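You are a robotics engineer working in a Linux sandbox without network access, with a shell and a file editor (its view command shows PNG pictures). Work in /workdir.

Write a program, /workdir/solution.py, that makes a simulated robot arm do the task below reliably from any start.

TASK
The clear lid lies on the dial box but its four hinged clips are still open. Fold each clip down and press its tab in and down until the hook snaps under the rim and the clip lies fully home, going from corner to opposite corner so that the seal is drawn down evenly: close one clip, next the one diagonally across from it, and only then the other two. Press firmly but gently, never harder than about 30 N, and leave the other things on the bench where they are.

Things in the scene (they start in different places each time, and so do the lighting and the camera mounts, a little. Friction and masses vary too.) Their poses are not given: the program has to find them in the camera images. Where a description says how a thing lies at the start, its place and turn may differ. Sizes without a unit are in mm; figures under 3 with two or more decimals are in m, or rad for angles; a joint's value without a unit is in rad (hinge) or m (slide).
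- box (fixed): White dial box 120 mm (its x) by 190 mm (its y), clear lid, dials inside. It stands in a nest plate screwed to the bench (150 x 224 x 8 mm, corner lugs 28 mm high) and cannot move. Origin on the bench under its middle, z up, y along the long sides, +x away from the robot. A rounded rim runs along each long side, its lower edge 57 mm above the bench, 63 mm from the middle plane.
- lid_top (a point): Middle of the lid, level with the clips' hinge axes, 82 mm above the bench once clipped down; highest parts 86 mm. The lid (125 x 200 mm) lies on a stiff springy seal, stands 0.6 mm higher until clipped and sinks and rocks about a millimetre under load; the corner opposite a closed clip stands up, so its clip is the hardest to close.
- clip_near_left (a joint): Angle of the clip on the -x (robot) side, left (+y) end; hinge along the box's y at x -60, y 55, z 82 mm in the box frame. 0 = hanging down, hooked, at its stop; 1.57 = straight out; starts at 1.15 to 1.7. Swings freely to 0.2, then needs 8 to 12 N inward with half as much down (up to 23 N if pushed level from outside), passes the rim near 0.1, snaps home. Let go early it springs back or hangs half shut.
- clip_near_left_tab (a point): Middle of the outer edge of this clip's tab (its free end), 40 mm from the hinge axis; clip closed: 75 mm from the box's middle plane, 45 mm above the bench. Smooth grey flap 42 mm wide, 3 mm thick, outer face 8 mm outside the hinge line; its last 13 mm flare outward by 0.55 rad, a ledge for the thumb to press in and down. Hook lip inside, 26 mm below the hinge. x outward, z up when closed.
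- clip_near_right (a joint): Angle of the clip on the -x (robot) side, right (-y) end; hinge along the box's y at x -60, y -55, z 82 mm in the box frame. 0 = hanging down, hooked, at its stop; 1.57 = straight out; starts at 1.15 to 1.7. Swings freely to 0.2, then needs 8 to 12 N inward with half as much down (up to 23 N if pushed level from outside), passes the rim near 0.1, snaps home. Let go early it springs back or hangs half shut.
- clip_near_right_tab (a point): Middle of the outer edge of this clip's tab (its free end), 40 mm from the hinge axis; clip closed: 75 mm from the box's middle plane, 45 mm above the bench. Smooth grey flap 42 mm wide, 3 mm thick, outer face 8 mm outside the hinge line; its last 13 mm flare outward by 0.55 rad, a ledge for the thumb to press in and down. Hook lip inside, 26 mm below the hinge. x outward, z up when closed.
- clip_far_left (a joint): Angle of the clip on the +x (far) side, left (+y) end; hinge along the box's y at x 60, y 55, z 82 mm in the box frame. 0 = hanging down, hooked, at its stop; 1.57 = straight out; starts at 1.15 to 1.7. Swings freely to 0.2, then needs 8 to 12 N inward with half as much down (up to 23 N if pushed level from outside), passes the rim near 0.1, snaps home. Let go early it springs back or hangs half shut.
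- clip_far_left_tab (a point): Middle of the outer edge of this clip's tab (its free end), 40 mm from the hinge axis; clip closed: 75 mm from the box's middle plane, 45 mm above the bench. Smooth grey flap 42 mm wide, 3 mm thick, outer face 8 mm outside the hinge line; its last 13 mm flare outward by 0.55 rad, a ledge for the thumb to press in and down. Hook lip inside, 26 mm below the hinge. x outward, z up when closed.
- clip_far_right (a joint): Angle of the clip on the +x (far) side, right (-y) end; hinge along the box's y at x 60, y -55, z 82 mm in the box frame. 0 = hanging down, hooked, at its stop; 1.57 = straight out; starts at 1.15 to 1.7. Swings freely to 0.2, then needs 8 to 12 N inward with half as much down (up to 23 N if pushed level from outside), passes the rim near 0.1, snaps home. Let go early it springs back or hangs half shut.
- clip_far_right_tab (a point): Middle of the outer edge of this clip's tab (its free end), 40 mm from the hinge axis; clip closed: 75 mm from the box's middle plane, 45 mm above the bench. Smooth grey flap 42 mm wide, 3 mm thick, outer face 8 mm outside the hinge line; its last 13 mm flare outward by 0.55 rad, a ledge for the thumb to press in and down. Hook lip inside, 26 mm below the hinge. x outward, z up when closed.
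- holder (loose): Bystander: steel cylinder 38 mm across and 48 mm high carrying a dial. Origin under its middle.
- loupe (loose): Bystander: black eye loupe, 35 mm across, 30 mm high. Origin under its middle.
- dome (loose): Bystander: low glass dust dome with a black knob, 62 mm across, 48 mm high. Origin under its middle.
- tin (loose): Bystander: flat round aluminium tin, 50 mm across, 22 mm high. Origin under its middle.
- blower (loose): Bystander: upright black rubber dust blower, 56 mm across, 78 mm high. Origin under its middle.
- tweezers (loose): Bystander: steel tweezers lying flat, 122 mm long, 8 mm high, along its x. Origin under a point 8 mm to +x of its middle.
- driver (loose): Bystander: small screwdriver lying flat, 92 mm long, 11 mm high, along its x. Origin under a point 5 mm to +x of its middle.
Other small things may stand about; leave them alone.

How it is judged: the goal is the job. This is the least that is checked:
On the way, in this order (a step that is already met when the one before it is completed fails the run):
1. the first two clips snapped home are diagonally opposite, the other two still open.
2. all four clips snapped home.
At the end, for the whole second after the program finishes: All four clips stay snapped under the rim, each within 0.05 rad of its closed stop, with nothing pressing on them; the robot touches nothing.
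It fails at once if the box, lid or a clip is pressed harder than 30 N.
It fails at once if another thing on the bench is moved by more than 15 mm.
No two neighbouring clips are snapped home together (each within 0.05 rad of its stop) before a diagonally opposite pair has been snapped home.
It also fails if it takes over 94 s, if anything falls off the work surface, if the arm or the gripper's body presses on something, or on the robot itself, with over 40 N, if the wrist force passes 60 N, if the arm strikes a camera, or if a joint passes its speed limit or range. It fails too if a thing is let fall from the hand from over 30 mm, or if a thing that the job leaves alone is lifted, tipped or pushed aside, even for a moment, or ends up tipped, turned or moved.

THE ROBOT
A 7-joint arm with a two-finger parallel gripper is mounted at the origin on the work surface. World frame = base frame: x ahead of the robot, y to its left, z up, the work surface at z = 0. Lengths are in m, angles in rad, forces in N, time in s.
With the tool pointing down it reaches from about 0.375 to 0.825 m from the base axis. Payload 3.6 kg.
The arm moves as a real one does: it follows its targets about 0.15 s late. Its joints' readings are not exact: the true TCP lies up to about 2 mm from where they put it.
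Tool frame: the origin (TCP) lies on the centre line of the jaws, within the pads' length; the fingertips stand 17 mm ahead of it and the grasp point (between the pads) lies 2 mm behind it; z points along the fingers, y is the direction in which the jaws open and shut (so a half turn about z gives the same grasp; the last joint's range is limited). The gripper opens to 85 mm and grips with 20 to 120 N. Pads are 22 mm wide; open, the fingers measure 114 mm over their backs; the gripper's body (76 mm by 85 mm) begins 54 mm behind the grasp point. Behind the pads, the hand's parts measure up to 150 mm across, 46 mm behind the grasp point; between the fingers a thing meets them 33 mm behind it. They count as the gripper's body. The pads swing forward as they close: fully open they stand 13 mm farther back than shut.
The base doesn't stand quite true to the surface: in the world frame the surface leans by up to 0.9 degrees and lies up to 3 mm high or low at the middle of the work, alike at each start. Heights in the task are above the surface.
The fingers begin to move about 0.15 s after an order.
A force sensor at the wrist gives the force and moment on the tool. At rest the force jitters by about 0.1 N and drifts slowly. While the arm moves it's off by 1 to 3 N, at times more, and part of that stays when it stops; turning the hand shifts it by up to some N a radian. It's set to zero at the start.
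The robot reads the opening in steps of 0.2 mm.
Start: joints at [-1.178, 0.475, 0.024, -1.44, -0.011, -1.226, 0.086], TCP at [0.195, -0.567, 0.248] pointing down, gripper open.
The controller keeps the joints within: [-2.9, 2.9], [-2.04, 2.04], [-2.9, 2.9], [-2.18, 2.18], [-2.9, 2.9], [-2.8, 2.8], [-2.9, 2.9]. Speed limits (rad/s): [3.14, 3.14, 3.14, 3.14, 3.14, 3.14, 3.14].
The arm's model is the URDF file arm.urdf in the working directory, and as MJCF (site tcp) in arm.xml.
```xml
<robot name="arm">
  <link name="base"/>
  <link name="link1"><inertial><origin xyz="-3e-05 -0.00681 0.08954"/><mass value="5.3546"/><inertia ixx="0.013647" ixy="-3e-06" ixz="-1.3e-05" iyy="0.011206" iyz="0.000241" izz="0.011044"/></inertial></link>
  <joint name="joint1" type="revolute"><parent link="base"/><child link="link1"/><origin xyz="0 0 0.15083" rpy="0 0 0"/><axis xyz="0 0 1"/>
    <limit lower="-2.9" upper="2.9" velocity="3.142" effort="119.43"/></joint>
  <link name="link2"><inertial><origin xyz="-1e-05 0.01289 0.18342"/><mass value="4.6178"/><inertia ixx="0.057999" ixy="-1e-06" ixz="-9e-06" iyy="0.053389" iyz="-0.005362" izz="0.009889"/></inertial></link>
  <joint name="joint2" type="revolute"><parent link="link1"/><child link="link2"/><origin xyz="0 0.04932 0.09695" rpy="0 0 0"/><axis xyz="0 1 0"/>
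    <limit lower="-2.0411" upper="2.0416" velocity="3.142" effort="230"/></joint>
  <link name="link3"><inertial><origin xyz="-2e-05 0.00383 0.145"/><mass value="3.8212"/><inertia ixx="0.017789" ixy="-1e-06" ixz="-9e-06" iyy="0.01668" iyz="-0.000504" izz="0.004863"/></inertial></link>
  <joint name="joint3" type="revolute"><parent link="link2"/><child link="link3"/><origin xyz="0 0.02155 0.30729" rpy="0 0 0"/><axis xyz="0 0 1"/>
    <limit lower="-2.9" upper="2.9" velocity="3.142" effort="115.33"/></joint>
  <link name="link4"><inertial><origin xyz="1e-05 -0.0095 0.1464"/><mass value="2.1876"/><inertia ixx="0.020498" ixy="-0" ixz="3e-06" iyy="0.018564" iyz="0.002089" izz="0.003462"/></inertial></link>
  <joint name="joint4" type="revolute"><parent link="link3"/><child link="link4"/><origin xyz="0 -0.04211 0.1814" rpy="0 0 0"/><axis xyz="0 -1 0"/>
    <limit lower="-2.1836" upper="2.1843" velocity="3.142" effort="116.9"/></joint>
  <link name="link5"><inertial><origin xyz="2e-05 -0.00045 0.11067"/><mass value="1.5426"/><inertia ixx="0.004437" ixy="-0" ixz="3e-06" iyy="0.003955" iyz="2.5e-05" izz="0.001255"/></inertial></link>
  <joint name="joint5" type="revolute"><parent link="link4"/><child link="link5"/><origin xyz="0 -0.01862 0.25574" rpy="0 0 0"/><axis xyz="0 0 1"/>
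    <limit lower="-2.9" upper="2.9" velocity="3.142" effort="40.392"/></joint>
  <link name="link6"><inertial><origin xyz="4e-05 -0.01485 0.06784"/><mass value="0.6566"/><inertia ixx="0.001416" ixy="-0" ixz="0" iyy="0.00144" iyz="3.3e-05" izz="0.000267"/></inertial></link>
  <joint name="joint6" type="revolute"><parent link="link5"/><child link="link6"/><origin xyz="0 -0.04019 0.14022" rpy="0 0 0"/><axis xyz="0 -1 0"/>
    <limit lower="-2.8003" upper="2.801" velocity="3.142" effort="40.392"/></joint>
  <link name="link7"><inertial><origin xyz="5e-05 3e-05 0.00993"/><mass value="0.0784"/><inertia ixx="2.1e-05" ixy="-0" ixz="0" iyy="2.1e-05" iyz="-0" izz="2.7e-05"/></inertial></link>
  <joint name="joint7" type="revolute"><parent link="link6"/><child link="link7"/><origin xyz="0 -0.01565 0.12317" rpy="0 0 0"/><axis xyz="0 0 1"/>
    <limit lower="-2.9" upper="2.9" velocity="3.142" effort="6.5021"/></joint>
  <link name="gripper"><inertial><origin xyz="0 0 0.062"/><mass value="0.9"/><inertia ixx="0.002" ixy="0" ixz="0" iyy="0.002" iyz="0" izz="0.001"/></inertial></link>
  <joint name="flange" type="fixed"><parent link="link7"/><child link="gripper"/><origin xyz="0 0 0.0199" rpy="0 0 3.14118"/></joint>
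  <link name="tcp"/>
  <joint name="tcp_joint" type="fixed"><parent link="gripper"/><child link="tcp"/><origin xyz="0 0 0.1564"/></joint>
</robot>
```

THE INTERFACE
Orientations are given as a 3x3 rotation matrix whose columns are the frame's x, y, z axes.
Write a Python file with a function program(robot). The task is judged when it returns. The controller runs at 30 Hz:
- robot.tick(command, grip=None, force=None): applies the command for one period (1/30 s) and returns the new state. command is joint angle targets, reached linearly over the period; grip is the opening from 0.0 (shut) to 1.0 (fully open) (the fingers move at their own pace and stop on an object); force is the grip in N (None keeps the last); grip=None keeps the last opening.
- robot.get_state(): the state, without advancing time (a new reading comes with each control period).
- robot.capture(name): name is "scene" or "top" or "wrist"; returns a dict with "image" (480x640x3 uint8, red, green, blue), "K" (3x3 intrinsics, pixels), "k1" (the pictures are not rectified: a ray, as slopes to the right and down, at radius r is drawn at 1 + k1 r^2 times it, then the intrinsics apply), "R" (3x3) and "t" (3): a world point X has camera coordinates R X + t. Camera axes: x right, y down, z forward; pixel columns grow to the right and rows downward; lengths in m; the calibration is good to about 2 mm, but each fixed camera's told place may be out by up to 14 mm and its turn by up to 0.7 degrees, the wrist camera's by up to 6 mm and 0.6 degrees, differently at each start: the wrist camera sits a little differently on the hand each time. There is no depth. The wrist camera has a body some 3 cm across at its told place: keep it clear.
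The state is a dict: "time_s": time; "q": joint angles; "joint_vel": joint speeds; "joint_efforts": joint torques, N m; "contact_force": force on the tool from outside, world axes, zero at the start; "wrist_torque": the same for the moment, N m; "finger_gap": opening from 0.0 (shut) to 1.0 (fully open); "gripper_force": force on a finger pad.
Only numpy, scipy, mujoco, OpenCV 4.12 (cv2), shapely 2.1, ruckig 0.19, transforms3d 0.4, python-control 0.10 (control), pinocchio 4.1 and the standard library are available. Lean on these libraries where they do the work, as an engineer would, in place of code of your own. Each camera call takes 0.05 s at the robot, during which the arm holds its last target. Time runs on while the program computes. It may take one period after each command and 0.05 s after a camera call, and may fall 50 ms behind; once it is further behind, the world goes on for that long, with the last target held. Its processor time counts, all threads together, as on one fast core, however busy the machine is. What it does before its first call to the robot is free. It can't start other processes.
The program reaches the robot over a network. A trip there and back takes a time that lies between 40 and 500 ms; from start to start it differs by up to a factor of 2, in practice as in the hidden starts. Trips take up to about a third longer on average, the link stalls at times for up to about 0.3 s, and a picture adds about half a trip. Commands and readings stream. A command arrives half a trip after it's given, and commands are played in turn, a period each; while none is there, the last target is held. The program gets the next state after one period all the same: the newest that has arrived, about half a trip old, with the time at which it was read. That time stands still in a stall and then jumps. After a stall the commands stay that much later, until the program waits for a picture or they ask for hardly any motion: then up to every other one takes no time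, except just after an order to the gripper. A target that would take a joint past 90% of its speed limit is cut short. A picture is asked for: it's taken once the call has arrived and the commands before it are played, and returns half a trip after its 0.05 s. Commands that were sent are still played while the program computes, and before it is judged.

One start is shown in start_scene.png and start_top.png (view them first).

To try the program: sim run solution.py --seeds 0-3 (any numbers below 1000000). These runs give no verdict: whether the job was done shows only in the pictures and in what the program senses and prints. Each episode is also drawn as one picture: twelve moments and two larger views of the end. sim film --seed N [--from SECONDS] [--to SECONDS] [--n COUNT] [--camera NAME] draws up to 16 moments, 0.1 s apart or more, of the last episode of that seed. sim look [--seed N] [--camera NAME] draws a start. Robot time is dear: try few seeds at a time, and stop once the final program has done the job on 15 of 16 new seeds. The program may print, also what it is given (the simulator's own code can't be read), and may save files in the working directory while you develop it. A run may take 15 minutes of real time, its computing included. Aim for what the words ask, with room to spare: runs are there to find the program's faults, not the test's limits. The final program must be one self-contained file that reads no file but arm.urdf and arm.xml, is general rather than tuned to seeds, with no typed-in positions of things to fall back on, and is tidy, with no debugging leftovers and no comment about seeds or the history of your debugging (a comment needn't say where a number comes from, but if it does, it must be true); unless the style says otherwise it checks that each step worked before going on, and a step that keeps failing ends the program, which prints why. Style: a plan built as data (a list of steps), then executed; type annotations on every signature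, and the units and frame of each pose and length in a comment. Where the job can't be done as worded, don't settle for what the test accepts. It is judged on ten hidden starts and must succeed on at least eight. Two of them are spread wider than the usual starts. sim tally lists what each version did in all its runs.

View /workdir/start_scene.png

View /workdir/start_top.png

```bash
cd /workdir; ls -la; cat arm.xml; sim --help; nproc; python -V
```

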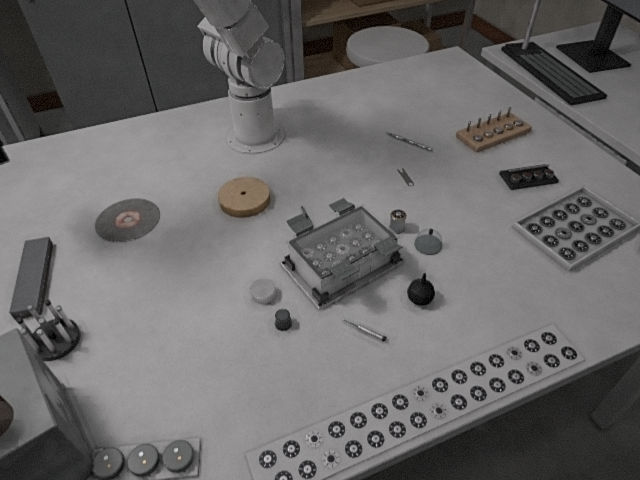

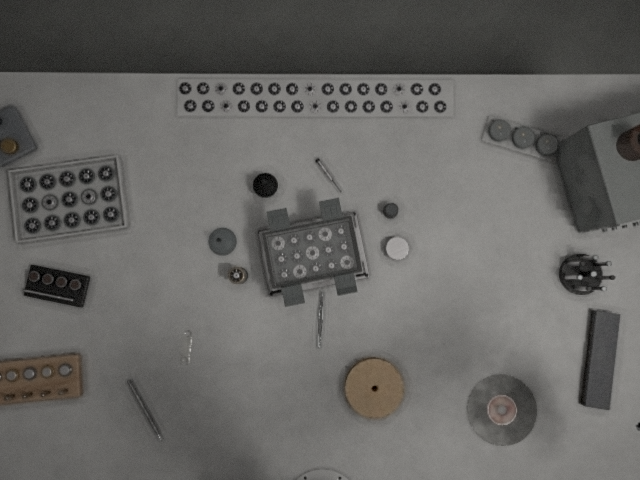

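```text
total 816
drwxr-xr-x  3 agent agent   4096 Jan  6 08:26 .
drwxr-xr-x 23 root  root    4096 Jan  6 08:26 ..
-rw-r--r--  1 agent agent   3479 Jan  1  1970 arm.urdf
-rw-r--r--  1 agent agent   2422 Jan  1  1970 arm.xml
drwxr-xr-x  2 agent agent   4096 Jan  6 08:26 pics
-rw-r--r--  1 agent agent 420236 Jan  1  1970 start_scene.png
-rw-r--r--  1 agent agent 389781 Jan  1  1970 start_top.png
<mujoco model="arm">
  <compiler angle="radian" eulerseq="XYZ"/>
  <worldbody>
    <body name="link1" pos="0 0 0.15083" euler="0 0 0">
      <joint name="joint1" axis="0 0 1" range="-2.9 2.9" armature="0.695"/>
      <inertial pos="-3e-05 -0.00681 0.08954" mass="5.3546" fullinertia="0.013647 0.011206 0.011044 -3e-06 -1.3e-05 0.000241"/>
      <body name="link2" pos="0 0.04932 0.09695" euler="0 0 0">
        <joint name="joint2" axis="0 1 0" range="-2.0411 2.0416" armature="1.37"/>
        <inertial pos="-1e-05 0.01289 0.18342" mass="4.6178" fullinertia="0.057999 0.053389 0.009889 -1e-06 -9e-06 -0.005362"/>
        <body name="link3" pos="0 0.02155 0.30729" euler="0 0 0">
          <joint name="joint3" axis="0 0 1" range="-2.9 2.9" armature="0.344"/>
          <inertial pos="-2e-05 0.00383 0.145" mass="3.8212" fullinertia="0.017789 0.01668 0.004863 -1e-06 -9e-06 -0.000504"/>
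          <body name="link4" pos="0 -0.04211 0.1814" euler="0 0 0">
            <joint name="joint4" axis="0 -1 0" range="-2.1836 2.1843" armature="0.401"/>
            <inertial pos="1e-05 -0.0095 0.1464" mass="2.1876" fullinertia="0.020498 0.018564 0.003462 -0 3e-06 0.002089"/>
            <body name="link5" pos="0 -0.01862 0.25574" euler="0 0 0">
              <joint name="joint5" axis="0 0 1" range="-2.9 2.9" armature="0.0459"/>
              <inertial pos="2e-05 -0.00045 0.11067" mass="1.5426" fullinertia="0.004437 0.003955 0.001255 -0 3e-06 2.5e-05"/>
              <body name="link6" pos="0 -0.04019 0.14022" euler="0 0 0">
                <joint name="joint6" axis="0 -1 0" range="-2.8003 2.801" armature="0.0444"/>
                <inertial pos="4e-05 -0.01485 0.06784" mass="0.6566" fullinertia="0.001416 0.00144 0.000267 -0 0 3.3e-05"/>
                <body name="link7" pos="0 -0.01565 0.12317" euler="0 0 0">
                  <joint name="joint7" axis="0 0 1" range="-2.9 2.9" armature="0.00409"/>
                  <inertial pos="5e-05 3e-05 0.00993" mass="0.0784" fullinertia="2.1e-05 2.1e-05 2.7e-05 -0 0 -0"/>
                  <body name="gripper" pos="0 0 0.0199" euler="0 0 3.14118">
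                    <inertial pos="0 0 0.062" mass="0.9" diaginertia="0.002 0.002 0.001"/>
                    <site name="tcp" pos="0 0 0.1564"/>
                  </body>
                </body>
              </body>
            </body>
          </body>
        </body>
      </body>
    </body>
  </worldbody>
</mujoco>usage: sim [-h] {run,look,film,tally} ...

positional arguments:
  {run,look,film,tally}

options:
  -h, --help            show this help message and exit
4
Python 3.13.15
```

```bash
cd /workdir; sim run --help; sim look --help; sim film --help; ls pics; sim look --seed 1 --camera wrist; sim look --seed 1 --camera top;  sim look --seed 2 --camera top; python -c "import matplotlib" ; python -c "import PIL"
```

```text
usage: sim run [-h] [--seeds SEEDS] [--film] program

positional arguments:
  program

options:
  -h, --help     show this help message and exit
  --seeds SEEDS
  --film
usage: sim look [-h] [--seed SEED] [--camera CAMERA]

options:
  -h, --help       show this help message and exit
  --seed SEED
  --camera CAMERA
usage: sim film [-h] [--seed SEED] [--from START] [--to STOP] [--n N]
                [--camera CAMERA]

options:
  -h, --help       show this help message and exit
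  --seed SEED
  --from START
  --to STOP
  --n N
  --camera CAMERA
picture: /workdir/pics/look_1.png
picture: /workdir/pics/look_2.png
picture: /workdir/pics/look_3.png
```

View /workdir/pics/look_1.png

View /workdir/pics/look_2.png

View /workdir/pics/look_3.png

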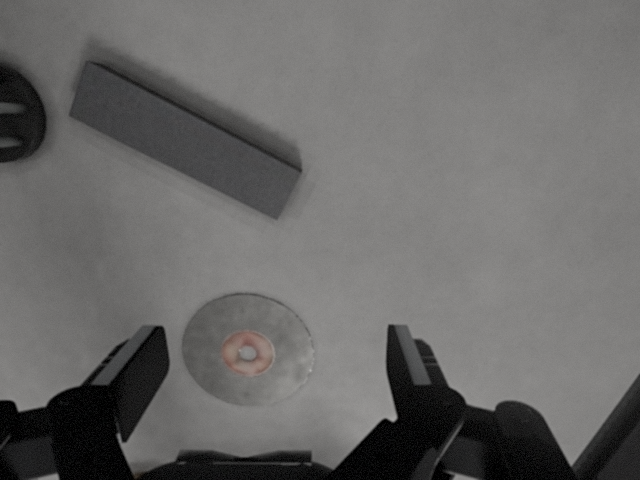

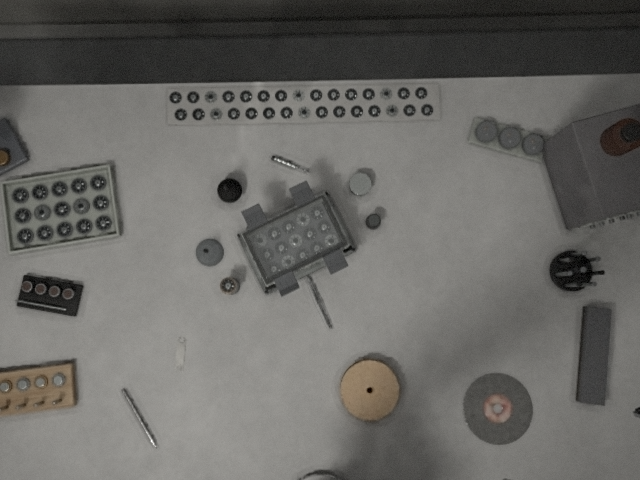

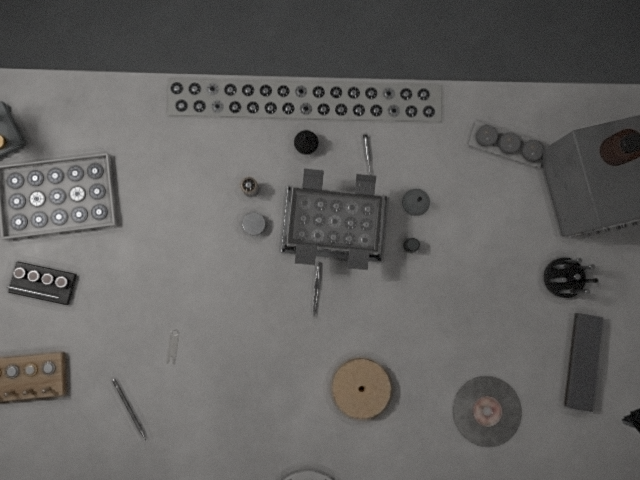

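```bash
cd /workdir; mkdir -p dev data; cat > dev/probe0.py <<'E'
import numpy as np, pickle, time
def program(robot):
    s=robot.get_state(); print(s)
    d={n:robot.capture(n) for n in ("top","scene","wrist")}
    d['s']=robot.get_state()
    for n in ("top","scene","wrist"):
        c=d[n]; print(n,c['K'],c['k1'],c['R'],-c['R'].T@c['t'], c.keys())
    print(d['s']['time_s'])
    pickle.dump(d,open('data/p0_%d.pkl'%(time.time()*1000),'wb'))
E
sim run dev/probe0.py --seeds 0; ls data pics
```

```text
seed 0: ran (3.79 s)
  peaks (forces smoothed over 0.04 s; joint_speed as a share of its limit): {'wrist_N': 0.19, 'joint_speed': 0.0}
  printed:
    {'time_s': 0.0, 'q': array([-1.17473978,  0.47553999,  0.02644367, -1.44040937, -0.01137194,
           -1.22403723,  0.08464874]), 'joint_vel': array([-0.00083696, -0.00158084, -0.00177588,  0.00026318,  0.00197814,
            0.00517253,  0.00060676]), 'joint_efforts': array([-2.69959262e-01, -4.89573377e+01, -2.58948021e+00,  1.88872153e+01,
           -1.80210521e+00,  6.58490300e-02,  3.83553420e-03]), 'contact_force': array([0., 0., 0.]), 'wrist_torque': array([-0.00146493, -0.00094757, -0.00220349]), 'gripper_force': 0.0, 'finger_gap': 1.0000819672131147}
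    top [[561.90122341   0.         327.53339554]
     [  0.         561.90122341 240.21692586]
     [  0.           0.           1.        ]] 0.024677801513585087 [[-0.01310308 -0.99986939  0.0094612 ]
     [-0.99427295  0.01202491 -0.10619181]
     [ 0.10606417 -0.01079846 -0.99430065]] [ 0.45120635 -0.02004437  1.22341068] dict_keys(['image', 'K', 'k1', 'R', 't'])
    scene [[498.43060468   0.         323.55677915]
     [  0.         498.43060468 240.7635793 ]
     [  0.           0.           1.        ]] 0.002630657046768941 [[ 0.37839031  0.92563466  0.00461014]
     [ 0.70320296 -0.28421657 -0.65171047]
     [-0.60193552  0.24984279 -0.75845383]] [ 1.15816967 -0.26825905  0.85079892] dict_keys(['image', 'K', 'k1', 'R', 't'])
    wrist [[381.29655524   0.         324.55006467]
     [  0.         381.29655524 244.67958789]
     [  0.           0.           1.        ]] -0.02989292514231405 [[-0.94281548 -0.33330899 -0.00202278]
     [-0.31684124  0.89431664  0.31592624]
     [-0.10349204  0.29850105 -0.9487816 ]] [ 0.21102433 -0.649076    0.37419435] dict_keys(['image', 'K', 'k1', 'R', 't'])
    2.2167
1 run
data:
p0_1799224065445.pkl

pics:
look_1.png
look_2.png
look_3.png
```

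```bash
cd /workdir; cat > dev/a.py <<'E'
import numpy as np, pickle, glob, cv2, mujoco
np.set_printoptions(precision=4,suppress=True)
d=pickle.load(open(glob.glob('data/p0_*')[0],'rb'))
m=mujoco.MjModel.from_xml_path('arm.xml'); D=mujoco.MjData(m); D.qpos[:]=d['s']['q']; mujoco.mj_forward(m,D)
p=D.site_xpos[0];R=D.site_xmat[0].reshape(3,3); print(p,R)
c=d['wrist']; print(R.T@(-c['R'].T@c['t']-p)); print(R.T@c['R'].T)
a=cv2.resize(d['top']['image'][170:330,220:420],None,fx=4,fy=4,interpolation=cv2.INTER_CUBIC)
b=cv2.resize(d['scene']['image'][170:330,240:440],None,fx=4,fy=4,interpolation=cv2.INTER_CUBIC)
cv2.imwrite('pics/z.png',cv2.convertScaleAbs(np.hstack([a,b])[:,:,::-1],alpha=1.5))
E
python dev/a.py
```

View /workdir/pics/z.png

```text
[ 0.1993 -0.5667  0.2481] [[ 0.3329 -0.9429  0.0018]
 [-0.9429 -0.3329 -0.0012]
 [ 0.0018 -0.0013 -1.    ]]
[ 0.0818  0.0161 -0.126 ]
[[ 0.0004 -0.9482 -0.3176]
 [ 1.      0.0006 -0.0005]
 [ 0.0007 -0.3176  0.9482]]
```

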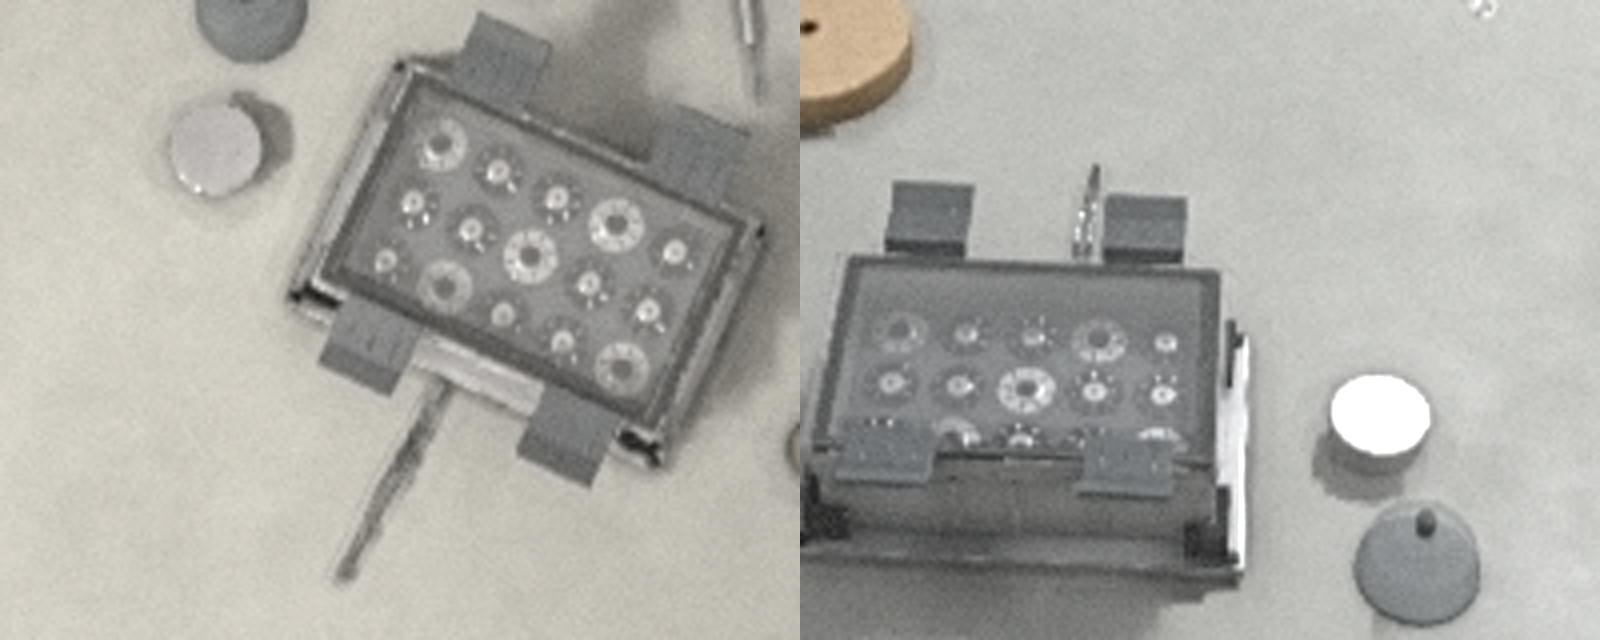

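```bash
cd /workdir; cat > dev/lib.py <<'E'
import numpy as np, cv2, mujoco, pickle, time
from scipy.spatial.transform import Rotation as Rot
cv2.setNumThreads(1)
np.set_printoptions(precision=4,suppress=True,linewidth=160)
M=mujoco.MjModel.from_xml_path('arm.xml'); D=mujoco.MjData(M)
def fk(q):
    D.qpos[:]=q; mujoco.mj_kinematics(M,D); return D.site_xpos[0].copy(), D.site_xmat[0].reshape(3,3).copy()
def ik(p,R,q,n=50):
    q=q.copy(); J=np.zeros((6,7))
    for i in range(n):
        p0,R0=fk(q); mujoco.mj_comPos(M,D); mujoco.mj_jacSite(M,D,J[:3],J[3:],0)
        e=np.r_[p-p0,Rot.from_matrix(R@R0.T).as_rotvec()]
        if np.abs(e).max()<1e-6: break
        dq=J.T@np.linalg.solve(J@J.T+1e-5*np.eye(6),e); q+=dq*min(1,0.3/np.abs(dq).max())
    return q
def rz(a): return Rot.from_euler('z',a).as_matrix()
def ry(a): return Rot.from_euler('y',a).as_matrix()
DOWN=np.diag([1.,-1,-1])
def proj(c,X):
    P=X@c['R'].T+c['t']; s=P[...,:2]/P[...,2:]; s=s*(1+c['k1']*(s**2).sum(-1,keepdims=True))
    return s*np.diag(c['K'])[:2]+c['K'][:2,2]
def coarse(c,dbg=False):
    res=0.002; xs=np.arange(0.2,0.95,res); ys=np.arange(-0.45,0.45,res)
    X,Y=np.meshgrid(xs,ys,indexing='ij'); uv=proj(c,np.dstack([X,Y,np.full_like(X,0.085)])).astype(np.float32)
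    g=cv2.cvtColor(c['image'],cv2.COLOR_RGB2GRAY).astype(np.float32)
    o=cv2.remap(np.log(g+10),uv[...,0],uv[...,1],cv2.INTER_LINEAR,borderMode=cv2.BORDER_REPLICATE)
    o=cv2.GaussianBlur(o,(0,0),0.9)
    gx,gy=np.gradient(o); mag=np.hypot(gx,gy)+0.03; gx/=mag; gy/=mag
    pts=[];nrm=[]
    def seg(a,b,n):
        k=int(np.linalg.norm(np.subtract(a,b))/0.002); pts.append(np.linspace(a,b,k)); nrm.append(np.tile(n,(k,1)))
    for sx in(-1,1):
        for sy in (-1,1):
            for e in(-1,1): seg((sx*.066,sy*.055+e*.021),(sx*.096,sy*.055+e*.021),(0,e))
            seg((sx*.098,sy*.055-.02),(sx*.098,sy*.055+.02),(sx,0))
        seg((sx*.0625,-.03),(sx*.0625,.03),(sx,0))
        seg((-.055,sx*.099),(.055,sx*.099),(0,sx*.5))
        seg((-.05,sx*.090),(.05,sx*.090),(0,-sx*.5))
        seg((sx*.055,-.085),(sx*.055,.085),(-sx*.5,0))
    pts=np.vstack(pts);nrm=np.vstack(nrm); h=65; G=np.dstack([gx,gy]).astype(np.float32)
    out=[]
    for a in np.radians(np.arange(-90,90,3)):
        R=rz(a)[:2,:2]; T=np.zeros((2*h+1,2*h+1,2),np.float32); ij=np.round(pts@R.T/res).astype(int)+h
        np.add.at(T,(ij[:,0],ij[:,1]),nrm@R.T)
        s=cv2.matchTemplate(G,T,cv2.TM_CCORR)/np.abs(nrm).sum(); i,j=np.unravel_index(s.argmax(),s.shape)
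        out.append((s[i,j],xs[i+h],ys[j+h],a))
    out=np.array(sorted(out,reverse=True))
    if dbg: 
        far=out[np.hypot(out[:,1]-out[0,1],out[:,2]-out[0,2])>0.03]; print(out[0],far[0])
    return out[0]
class Arm:
    def __init__(s,robot):
        s.r=robot; s.s=robot.get_state(); s.q=s.s['q'].copy(); s.log=[]; s.tag=0
    def tick(s,q,grip=None):
        s.q=q; s.s=s.r.tick(q,grip=grip); s.log.append(np.r_[s.s['time_s'],s.tag,fk(q)[0],fk(s.s['q'])[0],s.s['contact_force'],s.s['wrist_torque'],s.s['q'],q])
    def movej(s,q,T,grip=None):
        q0=s.q; n=int(T*30)
        for i in range(1,n+1):
            u=i/n; s.tick(q0+(q-q0)*(10*u**3-15*u**4+6*u**5),grip)
    def movel(s,p,R,T,smooth=True):
        p0,R0=fk(s.q); w=Rot.from_matrix(R@R0.T).as_rotvec(); n=max(1,int(T*30))
        for i in range(1,n+1):
            u=i/n; u=(10*u**3-15*u**4+6*u**5) if smooth else u
            s.tick(ik(p0+(p-p0)*u,Rot.from_rotvec(w*u).as_matrix()@R0,s.q))
    def hold(s,T):
        for i in range(int(T*30)): s.tick(s.q)
E
cat > dev/p1_body.py <<'E'
def program(robot):
    A=Arm(robot); top=robot.capture('top'); t=time.process_time(); sc,x,y,a=coarse(top,True); print(time.process_time()-t)
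    B=rz(a); c=np.array([x,y,0]); views=[]
    qs=A.q.copy(); qs[0]=np.arctan2(y,x)
    first=True
    for yaw,tilt,off,z in [(0,0,0,.20),(0,0.32,-.08,.17),(np.pi/2,0.32,-.08,.17),(-np.pi/2,0.32,-.08,.17)]:
        R=B@rz(yaw)@ry(-tilt)@DOWN; p=c+B@rz(yaw)@np.array([off,0,z])
        if first: A.movej(ik(p,R,qs),2.5,grip=0); first=False
        else:
            if yaw<0: A.movel(c+[0,0,.2],B@DOWN,1.5)
            A.movel(p,R,1.5)
        A.hold(.4); v=robot.capture('wrist'); A.hold(.1); v['s']=A.s; views.append(v); print(A.s['time_s'],A.q,A.s['contact_force'])
    pickle.dump(dict(top=top,views=views,coarse=(x,y,a),log=np.array(A.log)),open('data/p1_%d.pkl'%(time.time()*1000),'wb'))
E
python - <<'E'
import sys,glob; sys.path.insert(0,'dev')
from lib import *
d=pickle.load(open(glob.glob('data/p0_*')[0],'rb')); t=time.time(); coarse(d['top'],True); print(time.time()-t)
for f in ['start_top.png','pics/look_2.png','pics/look_3.png']:
    c=dict(d['top']); c['image']=cv2.imread(f)[:,:,::-1].copy(); coarse(c,True)
E
```

```text
[ 0.2969  0.594  -0.088  -0.4712] [ 0.2253  0.584  -0.118   1.0472]
0.5952327251434326
[0.3495 0.556  0.01   0.1047] [0.2148 0.774  0.168  0.    ]
[0.3702 0.586  0.032  0.4712] [ 0.212   0.66    0.078  -1.1519]
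[ 0.3973  0.62   -0.056  -0.0524] [ 0.2397  0.6    -0.132  -0.3142]
```

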